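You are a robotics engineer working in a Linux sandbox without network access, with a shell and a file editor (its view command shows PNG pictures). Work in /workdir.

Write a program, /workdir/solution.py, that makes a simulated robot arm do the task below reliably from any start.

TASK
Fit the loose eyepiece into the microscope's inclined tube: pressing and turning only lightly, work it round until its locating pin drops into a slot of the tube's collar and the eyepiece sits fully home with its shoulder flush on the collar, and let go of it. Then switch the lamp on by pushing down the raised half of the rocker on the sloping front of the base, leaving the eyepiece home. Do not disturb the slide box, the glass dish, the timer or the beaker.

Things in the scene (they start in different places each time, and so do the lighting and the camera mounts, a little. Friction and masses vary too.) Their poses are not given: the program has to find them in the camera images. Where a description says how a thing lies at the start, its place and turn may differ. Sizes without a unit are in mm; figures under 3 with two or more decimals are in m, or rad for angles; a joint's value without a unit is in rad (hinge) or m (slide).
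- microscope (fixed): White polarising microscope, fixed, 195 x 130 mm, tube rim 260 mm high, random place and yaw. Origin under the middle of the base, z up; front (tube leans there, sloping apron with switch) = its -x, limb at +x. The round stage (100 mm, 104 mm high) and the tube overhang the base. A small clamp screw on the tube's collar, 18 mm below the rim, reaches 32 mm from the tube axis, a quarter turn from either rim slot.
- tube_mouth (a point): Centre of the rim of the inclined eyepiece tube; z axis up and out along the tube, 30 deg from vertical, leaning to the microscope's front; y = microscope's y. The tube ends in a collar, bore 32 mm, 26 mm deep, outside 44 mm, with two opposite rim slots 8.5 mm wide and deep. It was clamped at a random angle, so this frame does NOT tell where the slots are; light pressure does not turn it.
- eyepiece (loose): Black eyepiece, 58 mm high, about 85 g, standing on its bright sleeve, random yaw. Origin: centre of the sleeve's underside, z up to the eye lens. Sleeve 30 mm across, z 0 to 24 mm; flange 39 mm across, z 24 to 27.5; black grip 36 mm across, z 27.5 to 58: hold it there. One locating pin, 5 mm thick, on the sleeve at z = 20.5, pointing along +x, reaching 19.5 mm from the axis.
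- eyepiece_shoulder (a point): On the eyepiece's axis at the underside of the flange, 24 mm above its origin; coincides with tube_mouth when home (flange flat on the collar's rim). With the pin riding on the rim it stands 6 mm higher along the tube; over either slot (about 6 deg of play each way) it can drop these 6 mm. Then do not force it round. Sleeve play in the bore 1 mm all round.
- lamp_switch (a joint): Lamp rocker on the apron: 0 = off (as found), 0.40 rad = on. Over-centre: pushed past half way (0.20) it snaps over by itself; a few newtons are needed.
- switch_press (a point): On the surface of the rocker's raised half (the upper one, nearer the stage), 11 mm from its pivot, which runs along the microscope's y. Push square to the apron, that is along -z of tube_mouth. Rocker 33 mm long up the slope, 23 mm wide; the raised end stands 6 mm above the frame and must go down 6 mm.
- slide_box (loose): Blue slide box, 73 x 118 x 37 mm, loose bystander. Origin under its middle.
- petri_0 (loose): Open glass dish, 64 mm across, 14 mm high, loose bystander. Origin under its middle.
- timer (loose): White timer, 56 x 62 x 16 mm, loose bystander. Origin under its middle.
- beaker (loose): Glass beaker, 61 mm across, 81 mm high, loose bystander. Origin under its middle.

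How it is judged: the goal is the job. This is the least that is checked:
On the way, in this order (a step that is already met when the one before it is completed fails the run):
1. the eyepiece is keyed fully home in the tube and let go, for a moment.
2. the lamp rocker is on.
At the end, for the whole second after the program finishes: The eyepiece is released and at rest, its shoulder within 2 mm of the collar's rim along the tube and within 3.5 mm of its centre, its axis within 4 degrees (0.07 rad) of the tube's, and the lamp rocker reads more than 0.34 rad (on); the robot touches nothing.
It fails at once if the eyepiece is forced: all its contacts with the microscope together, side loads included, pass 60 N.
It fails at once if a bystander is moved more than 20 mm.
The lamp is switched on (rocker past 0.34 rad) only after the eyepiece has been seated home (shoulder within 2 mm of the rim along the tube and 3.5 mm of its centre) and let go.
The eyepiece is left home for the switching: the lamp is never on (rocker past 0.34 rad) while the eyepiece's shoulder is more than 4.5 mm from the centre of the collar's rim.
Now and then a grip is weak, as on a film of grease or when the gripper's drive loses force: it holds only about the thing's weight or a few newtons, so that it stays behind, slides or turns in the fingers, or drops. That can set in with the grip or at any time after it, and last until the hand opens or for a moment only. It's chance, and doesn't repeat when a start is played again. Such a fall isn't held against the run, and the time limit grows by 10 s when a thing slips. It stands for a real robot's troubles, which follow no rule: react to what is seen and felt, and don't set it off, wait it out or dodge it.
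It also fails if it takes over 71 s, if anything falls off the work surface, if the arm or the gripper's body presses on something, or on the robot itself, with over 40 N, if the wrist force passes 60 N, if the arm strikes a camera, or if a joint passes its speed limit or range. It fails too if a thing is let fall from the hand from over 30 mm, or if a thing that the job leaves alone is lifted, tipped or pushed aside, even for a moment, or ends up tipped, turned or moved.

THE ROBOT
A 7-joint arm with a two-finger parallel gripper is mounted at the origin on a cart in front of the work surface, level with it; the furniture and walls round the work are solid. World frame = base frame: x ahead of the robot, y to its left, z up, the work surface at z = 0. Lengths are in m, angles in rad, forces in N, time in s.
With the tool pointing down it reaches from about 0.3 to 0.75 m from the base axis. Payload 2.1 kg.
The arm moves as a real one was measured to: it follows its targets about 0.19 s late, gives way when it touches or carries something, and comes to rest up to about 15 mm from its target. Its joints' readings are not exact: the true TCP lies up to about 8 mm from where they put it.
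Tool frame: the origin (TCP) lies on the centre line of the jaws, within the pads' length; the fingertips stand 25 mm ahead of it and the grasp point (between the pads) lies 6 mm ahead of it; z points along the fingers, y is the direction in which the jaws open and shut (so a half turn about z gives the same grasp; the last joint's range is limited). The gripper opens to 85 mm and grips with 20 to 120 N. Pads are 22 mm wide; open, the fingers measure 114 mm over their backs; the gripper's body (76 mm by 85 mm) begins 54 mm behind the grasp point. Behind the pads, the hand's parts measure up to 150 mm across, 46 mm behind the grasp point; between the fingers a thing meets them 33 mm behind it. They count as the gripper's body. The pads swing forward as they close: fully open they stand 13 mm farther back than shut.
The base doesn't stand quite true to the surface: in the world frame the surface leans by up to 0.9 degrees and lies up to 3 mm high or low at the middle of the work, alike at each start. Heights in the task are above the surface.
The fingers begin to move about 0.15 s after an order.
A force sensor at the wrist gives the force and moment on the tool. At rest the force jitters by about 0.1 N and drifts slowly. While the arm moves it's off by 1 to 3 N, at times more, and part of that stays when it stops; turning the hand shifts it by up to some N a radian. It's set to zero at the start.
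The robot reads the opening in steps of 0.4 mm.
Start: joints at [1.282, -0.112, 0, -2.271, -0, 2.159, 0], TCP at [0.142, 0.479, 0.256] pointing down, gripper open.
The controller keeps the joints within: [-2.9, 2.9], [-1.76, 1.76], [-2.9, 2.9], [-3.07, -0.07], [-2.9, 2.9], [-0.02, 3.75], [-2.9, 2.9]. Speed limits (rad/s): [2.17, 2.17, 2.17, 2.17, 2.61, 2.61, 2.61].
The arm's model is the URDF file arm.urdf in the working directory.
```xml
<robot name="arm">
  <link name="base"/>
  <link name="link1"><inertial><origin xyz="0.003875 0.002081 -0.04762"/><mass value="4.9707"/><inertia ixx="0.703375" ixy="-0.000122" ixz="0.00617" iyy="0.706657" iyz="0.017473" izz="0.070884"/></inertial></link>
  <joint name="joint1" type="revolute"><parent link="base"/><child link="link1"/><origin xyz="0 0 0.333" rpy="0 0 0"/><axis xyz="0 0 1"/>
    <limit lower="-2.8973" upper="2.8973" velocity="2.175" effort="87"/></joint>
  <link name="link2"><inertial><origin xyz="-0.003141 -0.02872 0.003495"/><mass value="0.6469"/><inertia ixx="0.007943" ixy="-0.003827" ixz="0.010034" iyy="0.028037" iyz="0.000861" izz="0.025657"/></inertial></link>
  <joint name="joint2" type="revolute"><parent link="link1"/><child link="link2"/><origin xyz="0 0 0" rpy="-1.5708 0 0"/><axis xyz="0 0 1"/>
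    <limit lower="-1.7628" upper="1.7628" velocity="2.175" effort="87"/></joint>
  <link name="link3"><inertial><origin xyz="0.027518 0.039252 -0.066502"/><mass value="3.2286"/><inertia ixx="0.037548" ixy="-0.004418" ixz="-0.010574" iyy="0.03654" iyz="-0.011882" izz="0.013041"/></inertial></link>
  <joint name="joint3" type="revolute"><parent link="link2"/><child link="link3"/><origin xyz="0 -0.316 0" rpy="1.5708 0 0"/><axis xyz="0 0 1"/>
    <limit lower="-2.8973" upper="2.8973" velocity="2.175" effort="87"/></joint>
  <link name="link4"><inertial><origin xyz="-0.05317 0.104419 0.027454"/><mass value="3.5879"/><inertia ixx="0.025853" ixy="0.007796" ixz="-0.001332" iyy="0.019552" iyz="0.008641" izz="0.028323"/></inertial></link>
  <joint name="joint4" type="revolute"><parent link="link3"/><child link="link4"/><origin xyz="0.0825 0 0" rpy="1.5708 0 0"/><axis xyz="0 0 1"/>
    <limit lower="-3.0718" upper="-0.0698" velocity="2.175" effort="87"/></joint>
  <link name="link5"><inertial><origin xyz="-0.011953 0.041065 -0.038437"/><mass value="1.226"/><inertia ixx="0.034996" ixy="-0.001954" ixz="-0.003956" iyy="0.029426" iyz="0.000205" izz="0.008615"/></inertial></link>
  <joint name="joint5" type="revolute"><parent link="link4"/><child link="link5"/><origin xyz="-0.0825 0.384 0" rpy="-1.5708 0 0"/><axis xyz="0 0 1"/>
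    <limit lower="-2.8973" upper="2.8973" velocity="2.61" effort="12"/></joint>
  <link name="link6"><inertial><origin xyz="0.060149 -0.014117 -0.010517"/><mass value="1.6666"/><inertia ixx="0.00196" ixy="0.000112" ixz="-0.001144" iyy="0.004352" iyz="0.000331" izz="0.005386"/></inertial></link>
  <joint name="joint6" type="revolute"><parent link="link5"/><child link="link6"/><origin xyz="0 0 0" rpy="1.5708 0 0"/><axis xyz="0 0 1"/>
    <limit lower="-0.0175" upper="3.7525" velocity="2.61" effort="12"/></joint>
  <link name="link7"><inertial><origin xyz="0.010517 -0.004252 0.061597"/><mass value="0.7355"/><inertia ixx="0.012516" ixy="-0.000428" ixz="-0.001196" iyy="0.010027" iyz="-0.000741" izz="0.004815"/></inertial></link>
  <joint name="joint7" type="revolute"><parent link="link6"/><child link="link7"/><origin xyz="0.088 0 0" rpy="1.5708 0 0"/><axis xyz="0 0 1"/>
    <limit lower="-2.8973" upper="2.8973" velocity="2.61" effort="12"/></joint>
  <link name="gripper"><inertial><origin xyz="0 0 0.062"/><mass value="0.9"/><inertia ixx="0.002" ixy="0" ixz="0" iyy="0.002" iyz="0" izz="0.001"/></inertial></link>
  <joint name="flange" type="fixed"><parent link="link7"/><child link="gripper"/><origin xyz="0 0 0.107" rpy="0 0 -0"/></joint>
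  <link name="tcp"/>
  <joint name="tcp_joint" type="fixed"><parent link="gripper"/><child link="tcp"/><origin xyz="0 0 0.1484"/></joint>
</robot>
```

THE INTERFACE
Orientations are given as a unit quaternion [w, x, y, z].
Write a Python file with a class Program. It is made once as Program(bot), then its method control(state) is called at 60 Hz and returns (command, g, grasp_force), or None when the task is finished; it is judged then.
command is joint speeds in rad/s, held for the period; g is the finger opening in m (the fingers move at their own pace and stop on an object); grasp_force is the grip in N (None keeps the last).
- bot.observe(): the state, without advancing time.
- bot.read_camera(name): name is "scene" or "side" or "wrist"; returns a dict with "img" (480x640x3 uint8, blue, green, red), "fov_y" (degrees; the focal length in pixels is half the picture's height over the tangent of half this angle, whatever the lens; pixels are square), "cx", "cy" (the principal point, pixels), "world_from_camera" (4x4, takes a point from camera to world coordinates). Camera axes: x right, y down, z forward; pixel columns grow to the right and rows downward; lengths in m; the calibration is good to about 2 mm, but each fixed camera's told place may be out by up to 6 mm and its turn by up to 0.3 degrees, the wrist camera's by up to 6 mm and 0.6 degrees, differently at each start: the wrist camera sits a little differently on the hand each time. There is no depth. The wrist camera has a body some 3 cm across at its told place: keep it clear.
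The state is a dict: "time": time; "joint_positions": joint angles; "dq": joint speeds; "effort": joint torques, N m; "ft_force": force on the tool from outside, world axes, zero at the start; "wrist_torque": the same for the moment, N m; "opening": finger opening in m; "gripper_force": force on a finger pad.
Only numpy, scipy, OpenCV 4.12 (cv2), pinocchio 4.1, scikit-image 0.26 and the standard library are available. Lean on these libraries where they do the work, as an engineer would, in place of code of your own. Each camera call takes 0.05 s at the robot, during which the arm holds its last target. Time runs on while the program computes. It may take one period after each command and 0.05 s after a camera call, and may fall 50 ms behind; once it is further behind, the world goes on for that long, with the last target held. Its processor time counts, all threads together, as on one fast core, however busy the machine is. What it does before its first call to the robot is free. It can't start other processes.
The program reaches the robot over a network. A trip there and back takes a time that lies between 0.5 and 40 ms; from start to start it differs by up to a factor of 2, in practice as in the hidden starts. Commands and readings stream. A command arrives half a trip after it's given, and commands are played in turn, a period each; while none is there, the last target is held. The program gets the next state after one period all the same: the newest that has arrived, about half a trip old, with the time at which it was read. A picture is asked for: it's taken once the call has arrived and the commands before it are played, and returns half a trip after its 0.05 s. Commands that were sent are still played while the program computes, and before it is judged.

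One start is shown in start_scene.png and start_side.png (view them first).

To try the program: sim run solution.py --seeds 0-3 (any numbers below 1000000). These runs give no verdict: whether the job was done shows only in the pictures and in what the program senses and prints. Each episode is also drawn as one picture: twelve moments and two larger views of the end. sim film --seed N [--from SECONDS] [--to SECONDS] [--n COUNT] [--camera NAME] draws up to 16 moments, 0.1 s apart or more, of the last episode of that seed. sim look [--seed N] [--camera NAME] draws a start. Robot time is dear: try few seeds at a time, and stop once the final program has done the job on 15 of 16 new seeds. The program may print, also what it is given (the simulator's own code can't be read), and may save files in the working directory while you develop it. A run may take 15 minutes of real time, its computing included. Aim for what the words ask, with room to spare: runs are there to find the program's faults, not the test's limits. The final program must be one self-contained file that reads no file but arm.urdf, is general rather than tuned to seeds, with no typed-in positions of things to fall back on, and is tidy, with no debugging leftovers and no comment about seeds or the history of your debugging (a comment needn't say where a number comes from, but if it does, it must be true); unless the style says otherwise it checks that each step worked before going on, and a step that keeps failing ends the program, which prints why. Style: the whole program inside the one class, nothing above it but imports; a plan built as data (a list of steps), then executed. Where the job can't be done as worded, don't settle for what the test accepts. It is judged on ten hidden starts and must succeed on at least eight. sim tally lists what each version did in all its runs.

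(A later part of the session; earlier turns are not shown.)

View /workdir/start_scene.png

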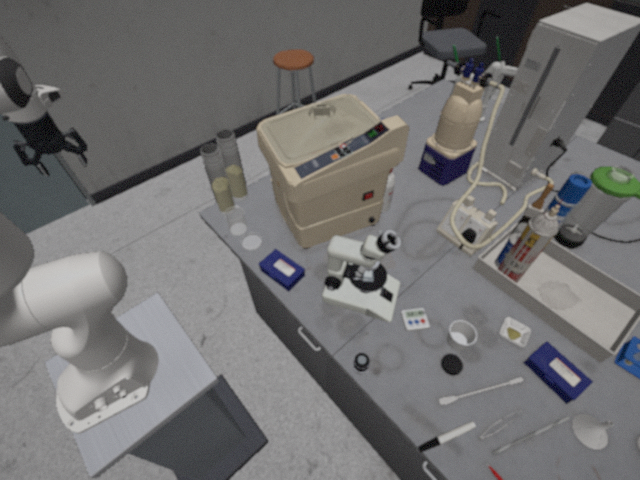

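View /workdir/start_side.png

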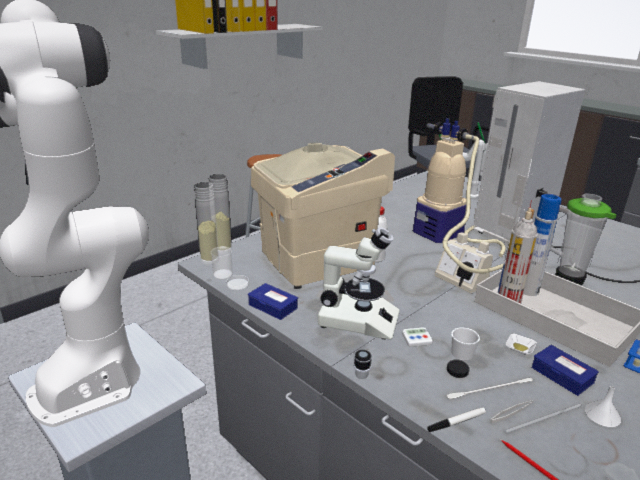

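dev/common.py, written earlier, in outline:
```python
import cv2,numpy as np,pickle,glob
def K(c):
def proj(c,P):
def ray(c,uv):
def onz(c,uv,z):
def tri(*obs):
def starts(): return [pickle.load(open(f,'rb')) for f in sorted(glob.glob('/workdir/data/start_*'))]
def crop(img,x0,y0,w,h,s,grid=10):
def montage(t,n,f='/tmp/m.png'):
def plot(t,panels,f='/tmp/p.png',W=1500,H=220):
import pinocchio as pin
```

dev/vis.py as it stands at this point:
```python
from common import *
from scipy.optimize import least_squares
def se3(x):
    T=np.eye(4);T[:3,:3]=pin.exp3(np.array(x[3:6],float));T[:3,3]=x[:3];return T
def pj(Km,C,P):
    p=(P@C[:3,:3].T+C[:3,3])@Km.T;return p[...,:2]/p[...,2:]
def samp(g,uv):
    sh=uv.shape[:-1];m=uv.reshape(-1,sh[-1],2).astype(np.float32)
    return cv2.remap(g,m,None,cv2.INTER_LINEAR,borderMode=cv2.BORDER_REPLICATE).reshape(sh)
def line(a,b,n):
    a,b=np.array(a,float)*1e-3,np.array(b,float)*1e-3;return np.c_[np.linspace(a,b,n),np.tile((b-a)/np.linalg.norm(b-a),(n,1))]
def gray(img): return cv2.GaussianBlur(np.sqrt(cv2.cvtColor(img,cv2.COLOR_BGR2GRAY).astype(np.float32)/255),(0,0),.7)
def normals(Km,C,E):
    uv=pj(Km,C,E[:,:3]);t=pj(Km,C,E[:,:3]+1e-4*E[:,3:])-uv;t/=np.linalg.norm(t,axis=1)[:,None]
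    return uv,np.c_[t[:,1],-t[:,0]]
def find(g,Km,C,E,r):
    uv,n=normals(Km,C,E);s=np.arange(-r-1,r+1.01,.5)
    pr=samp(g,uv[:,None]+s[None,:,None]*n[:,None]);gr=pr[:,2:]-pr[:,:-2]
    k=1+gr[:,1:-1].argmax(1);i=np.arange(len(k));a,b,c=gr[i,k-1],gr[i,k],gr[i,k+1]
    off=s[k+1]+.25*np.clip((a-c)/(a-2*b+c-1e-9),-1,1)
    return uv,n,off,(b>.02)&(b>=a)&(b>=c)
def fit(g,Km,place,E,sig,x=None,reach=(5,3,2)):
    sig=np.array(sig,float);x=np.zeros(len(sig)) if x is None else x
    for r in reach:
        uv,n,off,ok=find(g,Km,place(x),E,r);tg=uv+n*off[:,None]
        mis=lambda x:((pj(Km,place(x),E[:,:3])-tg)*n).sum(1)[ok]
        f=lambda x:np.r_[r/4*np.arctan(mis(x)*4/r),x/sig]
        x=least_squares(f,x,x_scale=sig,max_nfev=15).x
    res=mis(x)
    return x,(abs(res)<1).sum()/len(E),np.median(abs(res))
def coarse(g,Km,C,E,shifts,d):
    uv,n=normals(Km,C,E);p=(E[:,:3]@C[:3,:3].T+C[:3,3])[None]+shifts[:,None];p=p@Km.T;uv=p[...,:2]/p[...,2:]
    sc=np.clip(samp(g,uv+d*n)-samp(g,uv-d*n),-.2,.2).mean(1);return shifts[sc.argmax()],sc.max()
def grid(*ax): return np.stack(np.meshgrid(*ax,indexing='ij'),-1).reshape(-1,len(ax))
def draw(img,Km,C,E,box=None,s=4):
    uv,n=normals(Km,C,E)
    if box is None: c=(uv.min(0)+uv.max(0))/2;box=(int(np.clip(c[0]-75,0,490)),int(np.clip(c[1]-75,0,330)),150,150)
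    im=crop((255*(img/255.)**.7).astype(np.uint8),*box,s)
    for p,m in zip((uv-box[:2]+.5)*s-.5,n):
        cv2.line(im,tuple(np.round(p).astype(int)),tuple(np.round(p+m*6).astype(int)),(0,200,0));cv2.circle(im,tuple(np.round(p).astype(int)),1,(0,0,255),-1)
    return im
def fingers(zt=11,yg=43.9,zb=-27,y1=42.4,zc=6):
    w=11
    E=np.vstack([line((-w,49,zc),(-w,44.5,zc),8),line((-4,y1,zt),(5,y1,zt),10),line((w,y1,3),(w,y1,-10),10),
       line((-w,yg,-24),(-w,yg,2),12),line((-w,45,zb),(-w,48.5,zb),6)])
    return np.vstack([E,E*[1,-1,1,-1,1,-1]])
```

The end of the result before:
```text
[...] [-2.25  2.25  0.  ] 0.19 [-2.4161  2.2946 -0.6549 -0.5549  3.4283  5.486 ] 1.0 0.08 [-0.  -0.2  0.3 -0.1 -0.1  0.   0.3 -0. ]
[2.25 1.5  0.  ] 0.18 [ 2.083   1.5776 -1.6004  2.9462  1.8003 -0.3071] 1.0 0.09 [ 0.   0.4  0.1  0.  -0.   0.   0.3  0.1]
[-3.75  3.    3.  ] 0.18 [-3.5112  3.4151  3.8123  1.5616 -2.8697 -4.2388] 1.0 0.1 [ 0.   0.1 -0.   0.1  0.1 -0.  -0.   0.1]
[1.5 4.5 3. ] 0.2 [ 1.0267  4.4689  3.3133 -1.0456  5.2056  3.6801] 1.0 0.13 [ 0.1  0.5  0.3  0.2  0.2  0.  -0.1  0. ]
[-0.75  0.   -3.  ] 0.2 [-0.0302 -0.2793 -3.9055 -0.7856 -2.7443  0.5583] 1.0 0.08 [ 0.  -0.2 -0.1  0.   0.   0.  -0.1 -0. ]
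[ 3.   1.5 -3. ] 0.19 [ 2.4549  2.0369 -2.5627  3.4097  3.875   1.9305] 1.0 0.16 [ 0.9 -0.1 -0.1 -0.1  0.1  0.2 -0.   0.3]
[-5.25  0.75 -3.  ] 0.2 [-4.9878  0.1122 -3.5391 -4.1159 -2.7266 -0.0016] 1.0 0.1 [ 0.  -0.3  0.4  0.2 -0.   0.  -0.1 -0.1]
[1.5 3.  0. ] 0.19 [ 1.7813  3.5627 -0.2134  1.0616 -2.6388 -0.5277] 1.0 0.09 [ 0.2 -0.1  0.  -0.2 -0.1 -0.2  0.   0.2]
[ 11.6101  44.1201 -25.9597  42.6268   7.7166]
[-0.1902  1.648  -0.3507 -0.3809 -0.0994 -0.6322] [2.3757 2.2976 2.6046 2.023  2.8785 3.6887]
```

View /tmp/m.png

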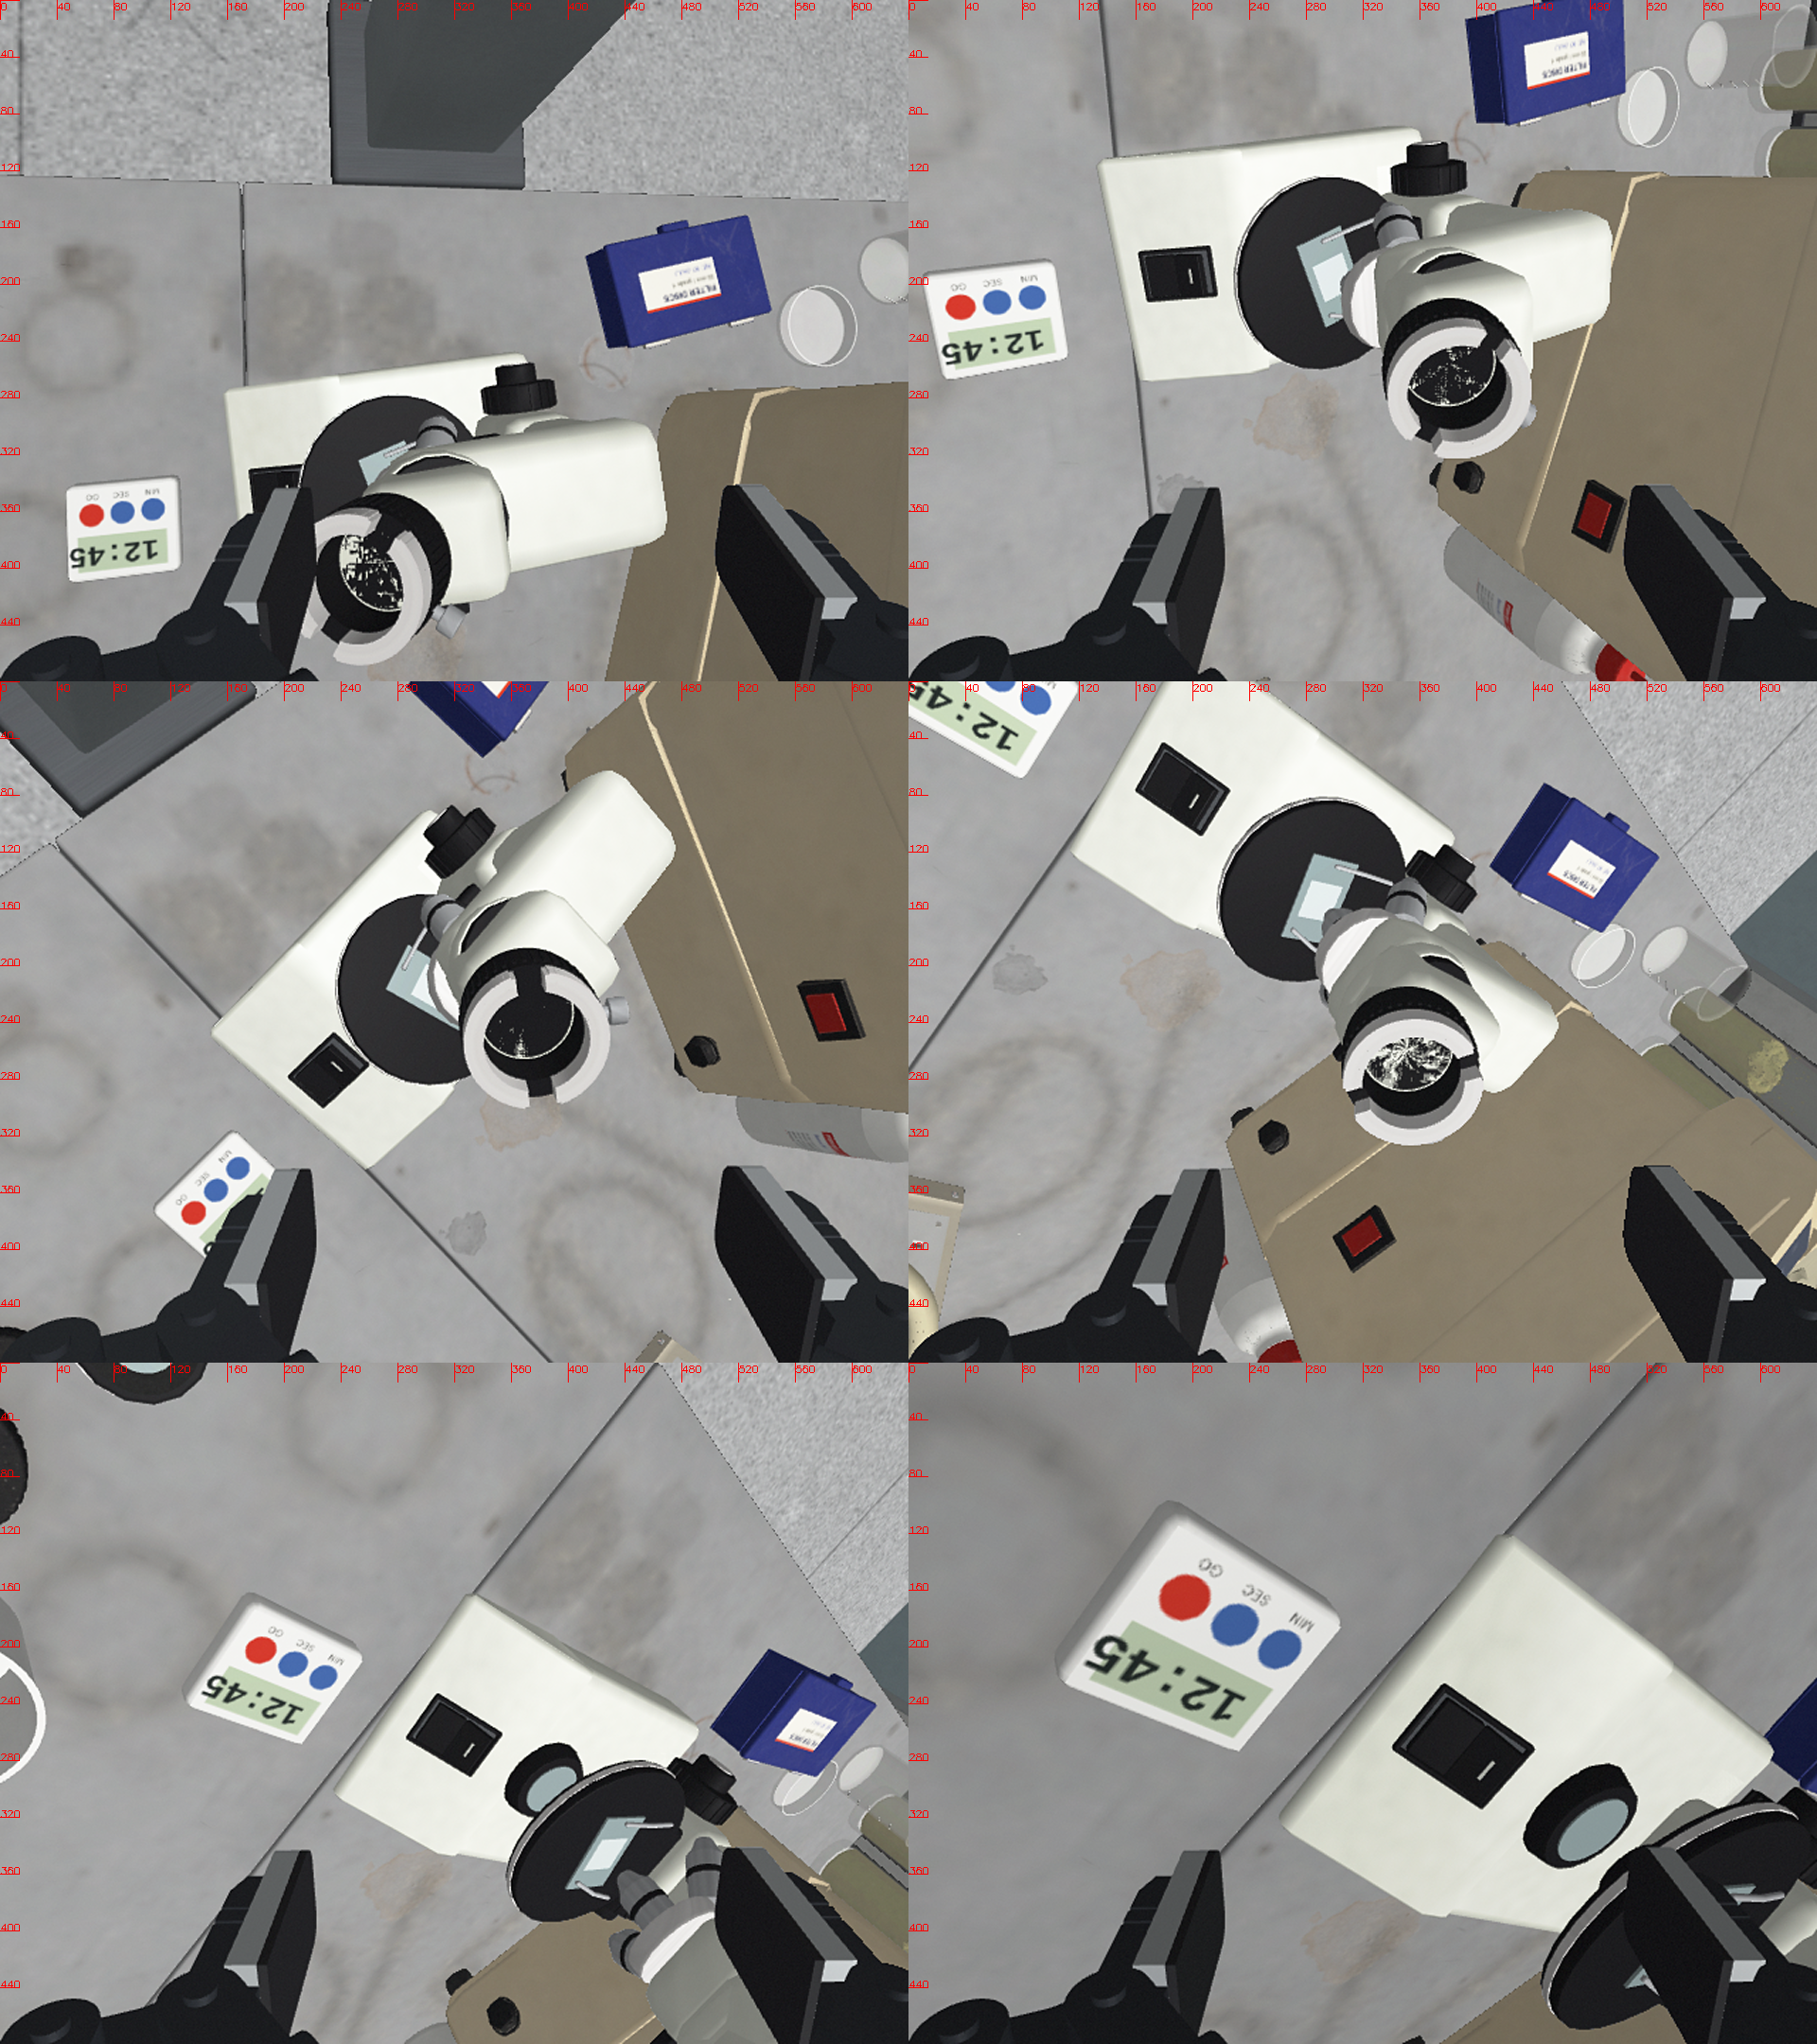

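```bash
cd /workdir/dev; sed -i 's/def fingers(zt=11,yg=43.9,zb=-27,y1=42.4,zc=6)/def fingers(zt=11.6,yg=44.1,zb=-26,y1=42.6,zc=7.7)/' vis.py
cat >> vis.py <<'E'
def handeye(c,q):
    H=np.linalg.inv(fk(q))@c['world_from_camera'];C=np.linalg.inv(H)
    g=gray(c['img']);Km=K(c);E=fingers();a=np.arange(-9,9.1,.75)*1e-3
    sh,sc=coarse(g,Km,C,E,grid(a,a,[-.006,-.003,0,.003,.006]),2.5)
    p,q,r=fit(g,Km,lambda x:se3(x)@C,E,[.004]*3+[.005]*3,np.r_[sh,0,0,0]);return np.linalg.inv(se3(p))
def arc(r,z,a0,a1,n,sg=1):
    a=np.radians(np.linspace(a0,a1,n));return np.c_[r*1e-3*np.cos(a),r*1e-3*np.sin(a),np.full(n,z*1e-3),-sg*np.sin(a),sg*np.cos(a),0*a]
def collar(Cm):
    e=np.linalg.inv(Cm)[:3,3];a=np.degrees(np.arctan2(e[1],e[0]))
    return np.vstack([arc(16,0,a-90,a+90,30,-1),arc(16,0,a+110,a+250,20,-1),arc(16,-8.5,a+120,a+240,20,-1),arc(22,0,a+100,a+260,24,1),arc(22,-8.5,a-65,a+65,24,1),arc(22,0,a-60,a+60,20,1)])
E
cat > t2.py <<'E'
from vis import *
A=pickle.load(open('../data/ex1.pkl','rb'))['pics'];X=handeye(A[0],A[0]['q'])
for c in A[3:]: c['world_from_camera']=c['world_from_camera']@X
P=[A[3:][i] for i in (0,2,3,4,5,6)]
def p(u,v):
    i=int(u>908.5)+2*int(v//681.3);return P[i],(np.array([u%908.5,v%681.3])/1.4195-.5)
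L=dict(r_fl=[(1139,249),(1165,743),(438,1693),(1445,1684),(288,1074)],r_bl=[(1210,245),(1230,791),(502,1737),(1535,1749),(334,1033)],
 r_fr=[(1146,301),(1135,787),(406,1738),(1392,1748),(323,1108)],r_br=[(1218,295),(1202,835),(471,1776),(1482,1809),(369,1068)],
 mark=[(1191,276),(1194,802),(468,1750),(1486,1772),(339,1066)],
 fl=[(226,391),(1098,161),(212,1030),(470,1594),(1505,1534)],fr=[(1143,380),(367,1168),(1071,852),(334,1793),(1279,1820)],
 kneeR=[(1243,373),(1180,923),(439,1853),(1425,1914)],kneeL=[(338,378),(1240,150),(1671,1670)],lamp=[(551,1789),(1594,1828)],knob=[(516,365),(1427,144),(441,815),(1460,850)],
 backL=[(526,355),(1419,130),(431,810),(1455,836),(698,1728),(1773,1750)],slide=[(1318,908),(602,1853)])
W={k:tri(*[p(*u) for u in v]) for k,v in L.items()}
for k,v in L.items(): print(k,W[k],np.round([np.linalg.norm(proj(p(*u)[0],W[k])-p(*u)[1]) for u in v],1))
y=W['fl']-W['fr'];y[2]=0;y/=np.linalg.norm(y);x=np.cross(y,[0,0,1]);R=np.c_[x,y,[0,0,1]];print(R,np.degrees(np.arctan2(x[1],x[0])))
O=(W['fl']+W['fr'])/2+x*.0975;O[2]=0;print(O)
for k in W: print(k,(W[k]-O)@R*1e3)
Tm=np.eye(4);Tm[:3,:3]=R@pin.exp3(np.array([0,-np.pi/6,0]));Tm[:3,3]=[.587,-.262,.257]
out=[]
for c in A[4:8]:
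    Ci=np.linalg.inv(c['world_from_camera']);C=Ci@Tm;E=collar(C);g=gray(c['img']);a=np.arange(-15,15.1,1)*1e-3
    sh,sc=coarse(g,K(c),C,E,grid(a,a,[-.01,0,.01]),2.5)
    pl=lambda x:se3(np.r_[x,0,0,0])@C
    v,q,r=fit(g,K(c),pl,E,[.02]*3,sh);m=(c['world_from_camera']@pl(v))[:3,3];print(sc,q,r,m,(m-O)@R*1e3);out.append(draw(c['img'],K(c),pl(v),E))
montage(out,2)
E
python3 t2.py
```

View /tmp/m.png

```text
r_fl [ 0.5671 -0.3137  0.0209] [2.8 1.1 2.5 7.9 2.4]
r_bl [ 0.5663 -0.2802  0.0408] [2.8 1.4 3.1 5.6 2. ]
r_fr [ 0.5952 -0.3139  0.0218] [1.2 2.7 2.1 6.4 1.9]
r_br [ 0.5941 -0.2789  0.0401] [2.1 1.9 1.9 5.5 0.4]
mark [ 0.5816 -0.2919  0.0399] [2.  1.5 2.3 6.5 1.8]
fl [ 0.5193 -0.3283  0.0136] [3.7 2.8 4.8 2.1 9. ]
fr [ 0.6446 -0.319   0.0081] [0.8 1.5 0.8 1.9 3.5]
kneeR [ 0.6403 -0.2665  0.0447] [3.  4.9 1.9 2.3]
kneeL [ 0.5173 -0.2625  0.0479] [2.  4.2 8.1]
lamp [ 0.5779 -0.2445  0.057 ] [0.8 1.1]
knob [ 0.515  -0.1585  0.074 ] [2.9 0.8 4.6 2.9]
backL [ 0.5086 -0.1401  0.0378] [1.8 1.7 1.8 1.8 2.3 3.6]
slide [ 0.5834 -0.2301  0.0947] [0.4 0.4]
[[-0.0739 -0.9973  0.    ]
 [ 0.9973 -0.0739  0.    ]
 [ 0.      0.      1.    ]] 94.23521908709361
[ 0.5748 -0.2264  0.    ]
r_fl [-86.5212  14.0795  20.9154]
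r_bl [-53.0293  12.4096  40.786 ]
r_fr [-88.7393 -13.9448  21.8268]
r_br [-53.8114 -15.3921  40.0743]
mark [-65.8022  -1.947   39.8747]
fl [-97.5     62.8007  13.5815]
fr [-97.5    -62.8007   8.1269]
kneeR [-44.8403 -62.3981  44.7151]
kneeL [-31.7545  59.9955  47.932 ]
lamp [-18.2329  -1.7683  57.0276]
knob [72.1303 54.6236 74.0382]
backL [90.9263 59.6058 37.7977]
slide [-4.2999 -8.312  94.6679]
0.08880304 0.4492753623188406 0.3601163128493927 [ 0.5862 -0.2731  0.2567] [-47.4481  -7.9505 256.6648]
0.17293632 0.8188405797101449 0.3150237050749181 [ 0.5868 -0.2722  0.2543] [-46.5853  -8.6451 254.2598]
0.14977436 0.7681159420289855 0.3084633803869151 [ 0.5862 -0.2731  0.2553] [-47.4402  -7.9412 255.2515]
0.18489048 0.8913043478260869 0.27516703654090224 [ 0.5864 -0.2723  0.2546] [-46.6562  -8.1794 254.585 ]
```

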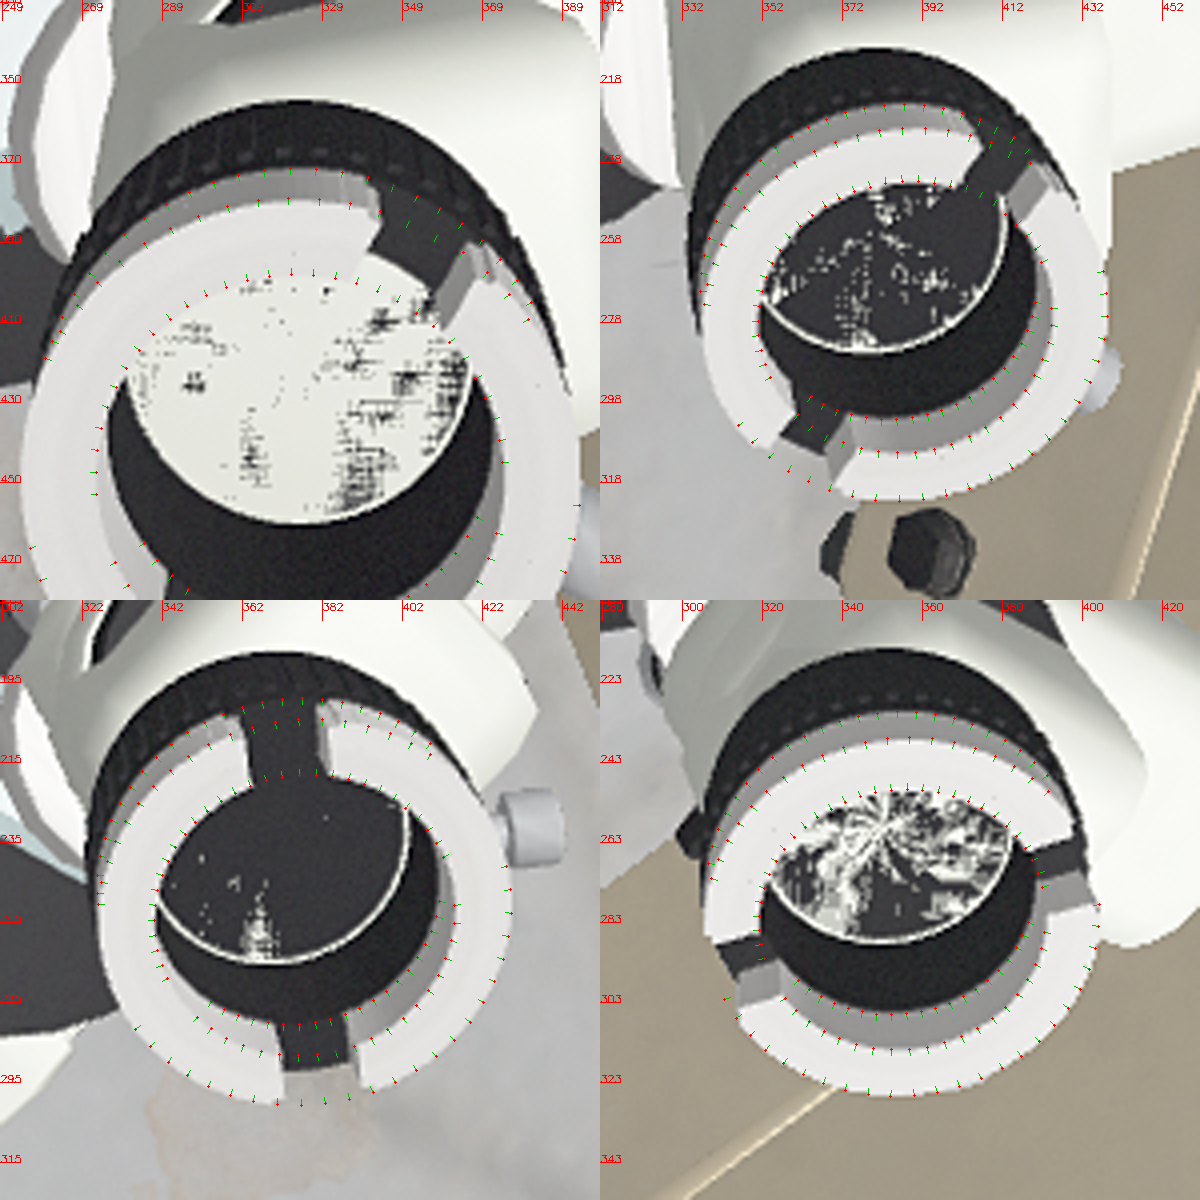

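```bash
cd /workdir/dev; cat > t3.py <<'E'
from vis import *
import time
from scipy import ndimage
def ring(c,r,a0,a1,n): a=np.radians(np.linspace(a0,a1,n));return np.c_[c[0]+r*np.cos(a),c[1]+r*np.sin(a),np.full(n,c[2])]
apron=lambda s,y:(-70.5+.866*s,y,31.5+.5*s)
parts=[(-1,ring((-14,0,104),40,70,290,10)),(-1,[apron(s,y) for s in(-12,0,12) for y in(-7,7)]),(-.5,[(72,y,74) for y in(-42,42)]),(-.5,[(-38,0,244)]),
 (1,[apron(s,y) for s in(-22,0,22) for y in(-52,-28,28,52)]),(1,[(x,y,42) for x in(-25,5,35,85) for y in(-48,48)]),(1,[(x,y,195) for x in(20,50,80) for y in(-12,12)])]
P=np.vstack([p for _,p in parts])*1e-3;w=np.concatenate([np.full(len(p),s/len(p)) for s,p in parts])
def tone(img,b):
    g=np.log(cv2.cvtColor(img,cv2.COLOR_BGR2GRAY).astype(np.float32)+5);g-=np.median(g[240:,280:])
    return cv2.GaussianBlur(np.clip(g/.7,-1,0)+np.clip(g/.3,0,1),(0,0),b)
def score(c,t,poses,P,w):
    cs,sn=np.cos(poses[:,2:3]),np.sin(poses[:,2:3])
    W=np.stack([poses[:,:1]+cs*P[:,0]-sn*P[:,1],poses[:,1:2]+sn*P[:,0]+cs*P[:,1],0*cs+P[:,2]],-1)
    uv=proj(c,W);return np.concatenate([samp(t,u) for u in np.array_split(uv,len(uv)//30000+1)])@w
def micro(cams):
    T=[tone(c['img'],1.5) for c in cams];S=lambda G,P,w:sum(score(c,t,G,P,w) for c,t in zip(cams,T))/2
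    G=grid(np.arange(.3,.85,.01),np.arange(-.6,.6,.01),[0]);G=G[np.argsort(S(G,ring((0,0,104),35,0,315,8)*1e-3,np.ones(8)))[:400]]
    G=(G[:,None]+grid([0],[0],np.radians(np.arange(0,360,15)))).reshape(-1,3);G[:,0]+=.014*np.cos(G[:,2]);G[:,1]+=.014*np.sin(G[:,2])
    s=S(G,P,w);b=G[s.argmax()];far=np.linalg.norm((G-b)*[1,1,.05],axis=1)>.04;sec=s[far].max()
    for st in (.004,.0015):
        a=np.arange(-4,5)*st;G=b+grid(a,a,a*10);s=S(G,P,w);b=G[s.argmax()]
    return b,s.max(),sec
eparts=[(1,[(0,0,58)]),(-1,ring((0,0,58),14,0,315,8)),(-1,[(0,0,z) for z in(30,36,42)]),(1,ring((0,0,58),27,-60,180,9))]
EP=np.vstack([p for _,p in eparts])*1e-3;ew=np.concatenate([np.full(len(p),s/len(p)) for s,p in eparts])
def eye(cams):
    xs,ys=np.arange(.3,.8,.003),np.arange(-.65,.65,.003);G=grid(xs,ys,[0])
    M=[score(c,np.minimum(tone(c['img'],.6),0),G,EP,ew).reshape(len(xs),-1) for c in cams]
    tot=sum(ndimage.maximum_filter(m,7) for m in M)/2+.05*sum(M);b=G[tot.argmax()];d=np.linalg.norm(G-b,axis=1)
    near=[G[np.where(d<.02,m.ravel(),-9).argmax()] for m in M]
    return np.mean(near,0),tot.max(),tot.ravel()[d>.04].max(),G[np.where(d>.04,tot.ravel(),-9).argmax()],near[0]-near[1]
if __name__=='__main__':
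  out=[];R=[]
  for x in starts():
    cams=[x['scene'],x['side']];t0=time.process_time();b,s,sec=micro(cams);t1=time.process_time();e=eye(cams);R.append((b,e[0]))
    print(b[:2],round(np.degrees(b[2]),1),round(s,2),round(sec,2),'|',e[0][:2],np.round(e[1:3],2),e[3][:2],e[4][:2],round(t1-t0,2),round(time.process_time()-t1,2))
    c=x['side'];im=cv2.resize(c['img'][190:410,260:500],None,fx=2,fy=2,interpolation=cv2.INTER_CUBIC)
    W=np.vstack([P@pin.exp3(np.array([0,0,b[2]])).T+[*b[:2],0],EP+e[0]])
    for u,k in zip(proj(c,W),np.r_[w,ew]): cv2.circle(im,tuple(((u-[260,190])*2+.5).astype(int)),1,(0,0,255) if k>0 else (0,255,0),-1)
    out.append(im)
  montage(out,4);pickle.dump(R,open('/tmp/R.pkl','wb'))
E
python3 t3.py
```

View /tmp/m.png

```text
[ 0.5761 -0.1526] 138.7 3.65 1.98 | [ 0.4695 -0.2795] [1.89 1.31] [ 0.456 -0.059] [0.003 0.003] 0.16 0.65
[ 0.576 -0.212] 95.4 3.88 1.53 | [ 0.5085 -0.497 ] [1.76 1.32] [ 0.579 -0.29 ] [0.003 0.   ] 0.32 0.6
[ 0.539  -0.2164] 123.2 3.91 1.67 | [ 0.477 -0.368] [1.87 1.31] [ 0.456 -0.053] [0. 0.] 0.32 0.62
[ 0.5949 -0.165 ] 107.3 4.17 1.57 | [ 0.429 -0.413] [1.83 1.39] [ 0.615 -0.236] [-0.006 -0.006] 0.32 0.58
[ 0.5504 -0.2065] 101.8 4.02 1.73 | [ 0.453 -0.338] [1.76 1.41] [ 0.561 -0.284] [-0.012 -0.006] 0.29 0.62
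[ 0.6004 -0.194 ] 99.0 3.84 1.66 | [ 0.4215 -0.392 ] [1.78 1.41] [ 0.606 -0.275] [-0.003  0.   ] 0.35 0.63
[ 0.4784 -0.212 ] 111.0 3.9 1.87 | [ 0.5925 -0.3755] [1.79 1.36] [ 0.504 -0.281] [-0.009 -0.003] 0.3 0.63
[ 0.5779 -0.155 ] 104.1 4.09 1.68 | [ 0.5025 -0.3365] [1.79 1.34] [ 0.591 -0.233] [-0.003 -0.009] 0.3 0.66
[ 0.5641 -0.1516] 130.4 3.9 1.32 | [ 0.555 -0.44 ] [1.73 1.17] [ 0.63  -0.131] [0. 0.] 0.37 0.6
[ 0.5986 -0.2061] 129.8 3.84 1.58 | [ 0.4365 -0.419 ] [1.81 1.31] [ 0.453 -0.02 ] [-0.003  0.   ] 0.32 0.6
[ 0.6079 -0.214 ] 99.6 3.85 1.63 | [ 0.5805 -0.3935] [1.69 1.33] [ 0.615 -0.293] [ 0.003 -0.003] 0.29 0.64
[ 0.54   -0.1935] 97.7 3.73 1.55 | [ 0.54   -0.3995] [1.7  1.44] [ 0.546 -0.269] [-0.018 -0.009] 0.31 0.64
[ 0.5319 -0.204 ] 104.1 3.81 2.1 | [ 0.435  -0.4805] [1.84 1.43] [ 0.438 -0.113] [-0.006 -0.009] 0.35 0.69
[ 0.5979 -0.1625] 106.4 3.94 1.59 | [ 0.459  -0.4235] [1.83 1.33] [ 0.615 -0.239] [ 0.    -0.003] 0.32 0.66
[ 0.58   -0.1675] 96.9 3.96 1.74 | [ 0.432  -0.4805] [1.86 1.44] [ 0.582 -0.248] [-0.006 -0.003] 0.33 0.62
[ 0.5916 -0.2001] 137.3 3.6 1.97 | [ 0.5025 -0.404 ] [1.69 1.25] [ 0.543 -0.137] [0.003 0.006] 0.35 0.58
```

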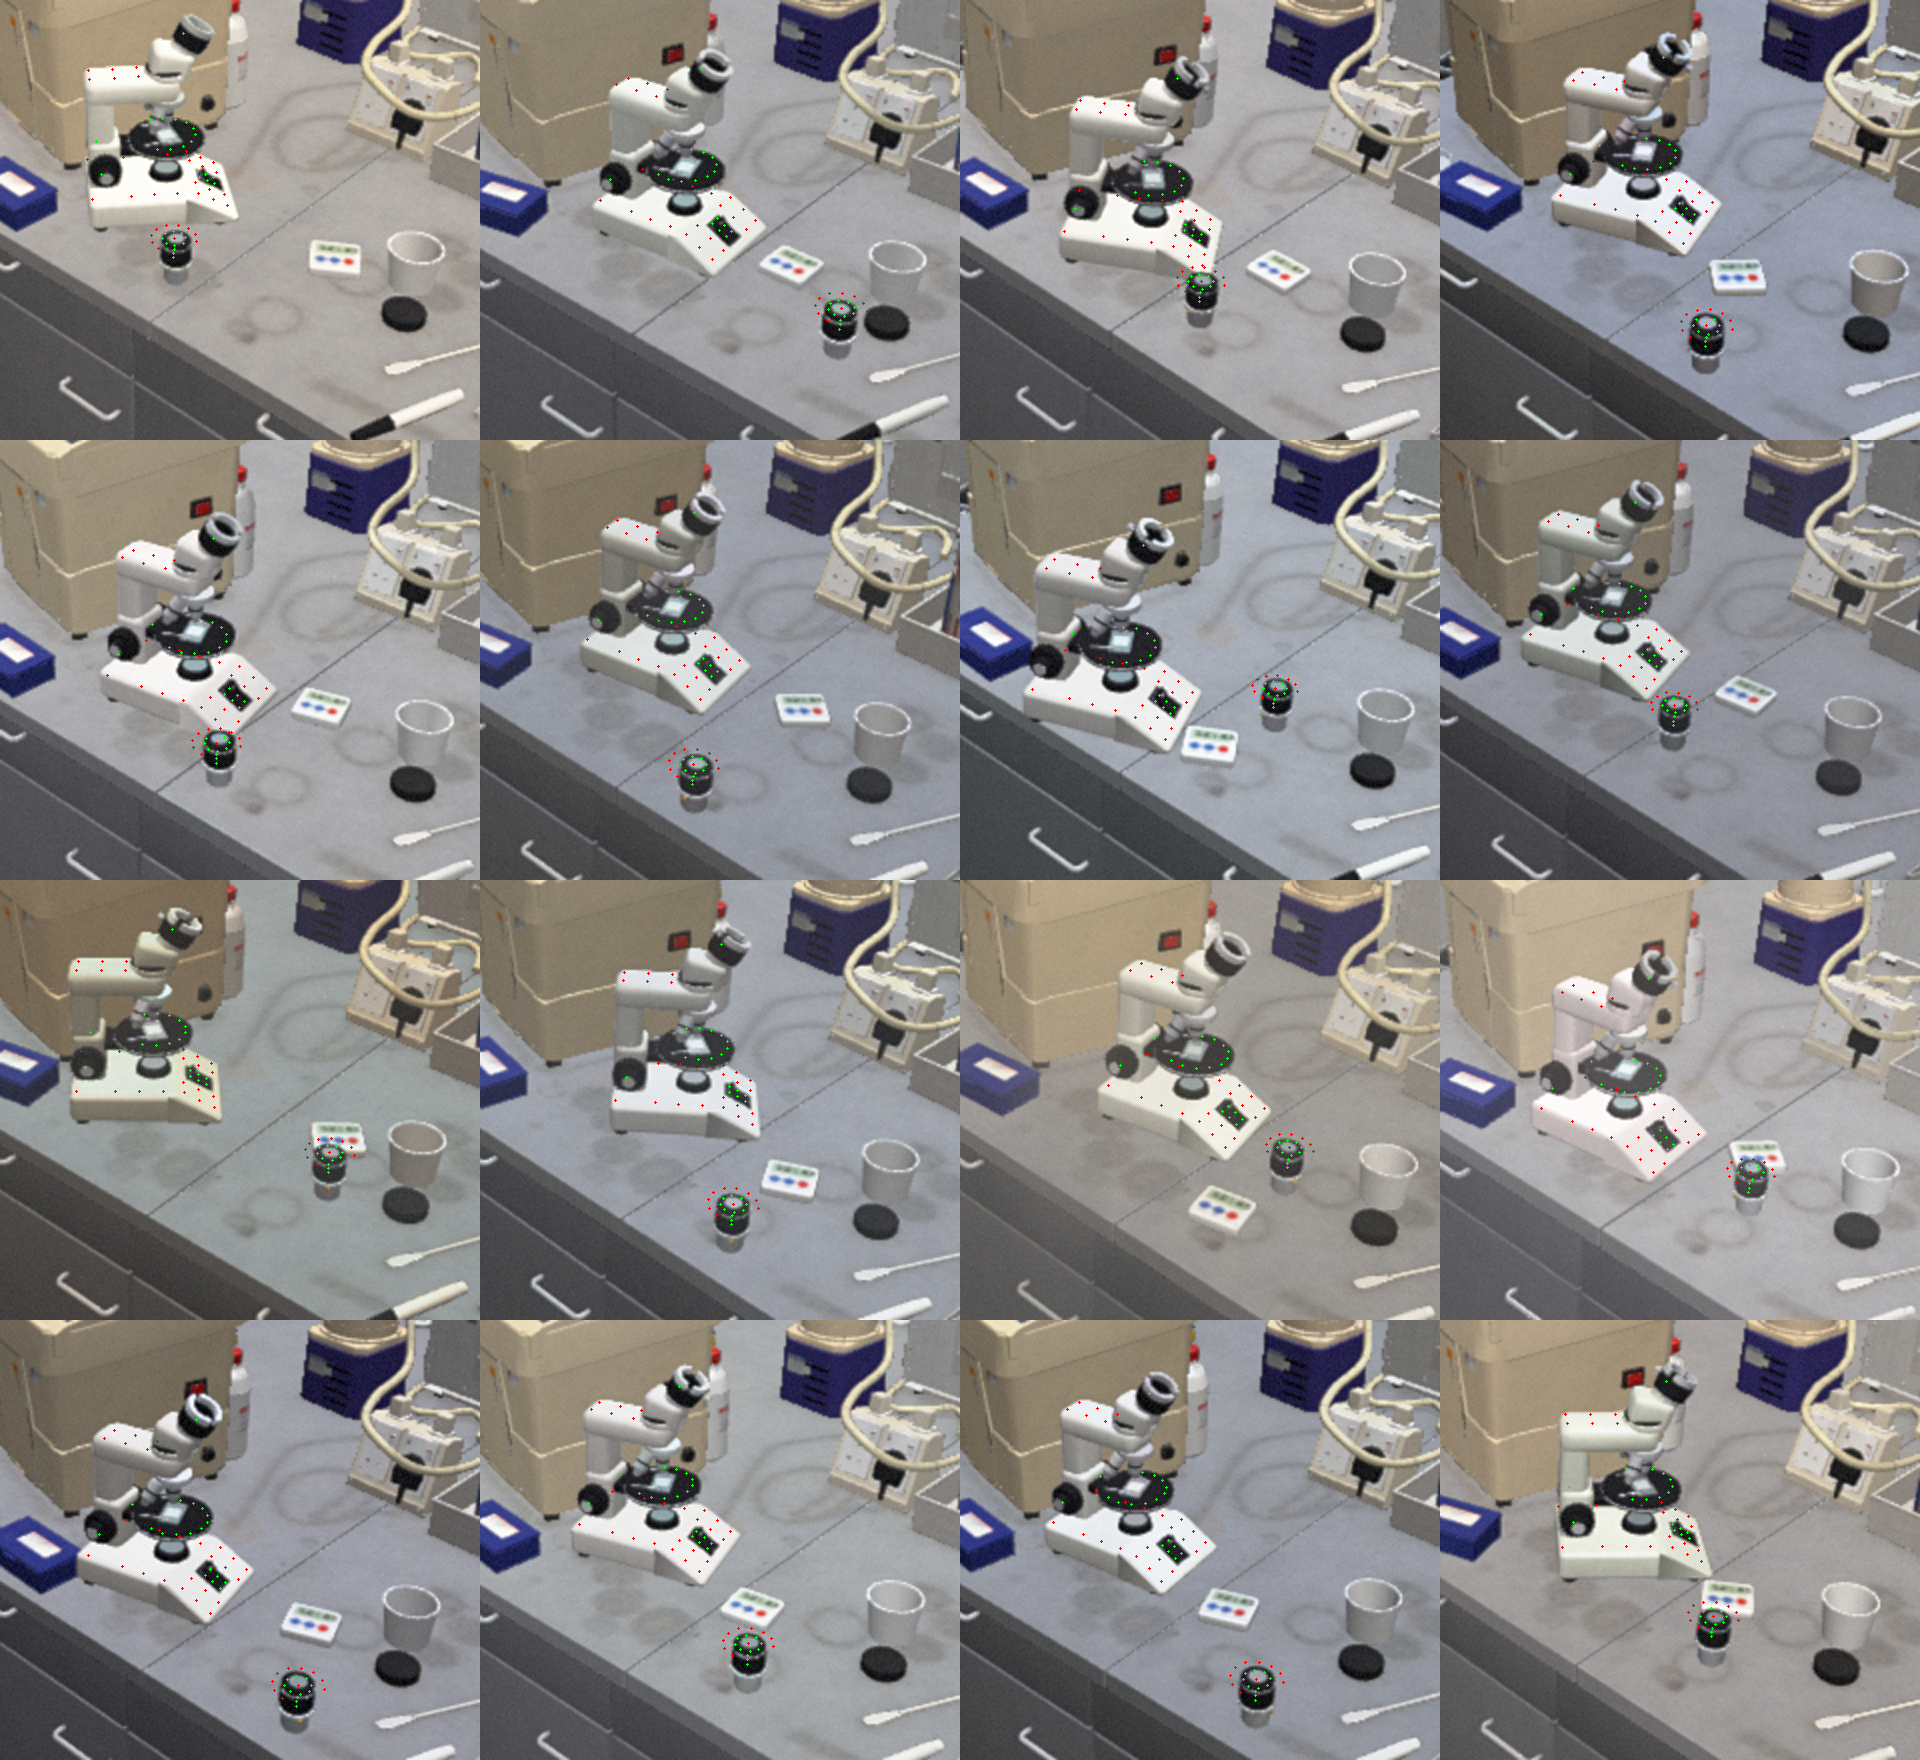

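```bash
cd /workdir/dev; cat > t4.py <<'E'
from vis import *
from common import _m,_d
R=pickle.load(open('/tmp/R.pkl','rb'));fid=_m.getFrameId('tcp')
lo,hi=_m.lowerPositionLimit+.1,_m.upperPositionLimit-.1;hi=hi.copy();hi[3]=-.8
def ik(T,q):
    q=q.copy()
    for i in range(60):
        C=fk(q);e=np.r_[T[:3,3]-C[:3,3],.3*pin.log3(T[:3,:3]@C[:3,:3].T)]
        J=pin.computeFrameJacobian(_m,_d,q,fid,pin.LOCAL_WORLD_ALIGNED)*np.array([1,1,1,.3,.3,.3])[:,None];Ji=J.T@np.linalg.inv(J@J.T+1e-4*np.eye(6))
        z=np.zeros(7);z[2]=-.2*q[2]*(i<40)
        dq=Ji@e+z-Ji@J@z;q=np.clip(q+dq*min(1,.4/abs(dq).max()),lo,hi)
    return q,np.linalg.norm(e)<1e-3
Rz=lambda a:se3([0,0,0,0,0,a]);Ry=lambda a:se3([0,0,0,0,a,0]);Tr=lambda *p:se3([*p,0,0,0])
def grip(beta): return Tr(0,0,.046)@Ry(beta)@se3([0,0,0,0,np.pi,0])@Tr(0,0,-.012)
R.append((np.array([.61,-.215,np.radians(141)]),0));R.append((np.array([.47,-.15,np.radians(94)]),0))
for b,e in R:
    Tm=Tr(b[0],b[1],0)@Rz(b[2])@Tr(-.047,0,.26)@Ry(-np.pi/6);s=''
    for beta in (0,25,35,45):
        s+=' |'
        for g in range(-90,181,15):
            T=Tm@Tr(0,0,.005)@Rz(np.radians(g))@grip(np.radians(beta))
            q,ok=ik(T,np.array([-.4,.3,0,-1.7,0,2,0]));s+=(str(min(9,int((-q[3]-.8)*10))) if ok else '.')
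    print(b[:2],int(np.degrees(b[2])),s)
E
python3 t4.py
```

```text
[ 0.5761 -0.1526] 138  |................... |...0345666541...... |...35789987640..... |..047999999852.....
[ 0.576 -0.212] 95  |2222222222222222222 |...035789999986530. |....3689999999863.. |....4799999999964..
[ 0.539  -0.2164] 123  |................... |...246778776530.... |...367999998641.... |..0479999999862....
[ 0.5949 -0.165 ] 107  |0000000000000000000 |....246788887642... |....368999999863... |....4799999999740..
[ 0.5504 -0.2065] 101  |3333333333333333333 |...24689999997642.. |...25799999999752.. |...26899999999863..
[ 0.6004 -0.194 ] 98  |0000000000000000000 |....1467899887531.. |....2579999998741.. |....2689999999852..
[ 0.4784 -0.212 ] 111  |5555555555555555555 |.24679999999987531. |.1468999999999753.. |.0479999999999863..
[ 0.5779 -0.155 ] 104  |3333333333333333333 |...146789999986530. |...14799999999863.. |...15899999999963..
[ 0.5641 -0.1516] 130  |................... |...14567777642..... |...357999998641.... |..0479999999852....
[ 0.5986 -0.2061] 129  |................... |.....2344432....... |....256777652...... |...14789998741.....
[ 0.6079 -0.214 ] 99  |................... |.....35678877642... |....046899999753... |....158999999974...
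[ 0.54   -0.1935] 97  |5555555555555555555 |..13579999999986530 |...368999999999752. |...369999999999852.
[ 0.5319 -0.204 ] 104  |4444444444444444444 |..0357899999986530. |...36899999999753.. |...47999999999863..
[ 0.5979 -0.1625] 106  |0000000000000000000 |....2467888876530.. |....3689999998640.. |....4799999999740..
[ 0.58   -0.1675] 96  |4444444444444444444 |...146799999998642. |...047999999999752. |...047999999999851.
[ 0.5916 -0.2001] 137  |................... |....02444420....... |...0357777541...... |...3689999863......
[ 0.61  -0.215] 141  |................... |.....01221......... |....24566530....... |...157888763.......
[ 0.47 -0.15] 94  |9999999999999999999 |5678999999999999987 |2468999999999999986 |.258999999999999985
```

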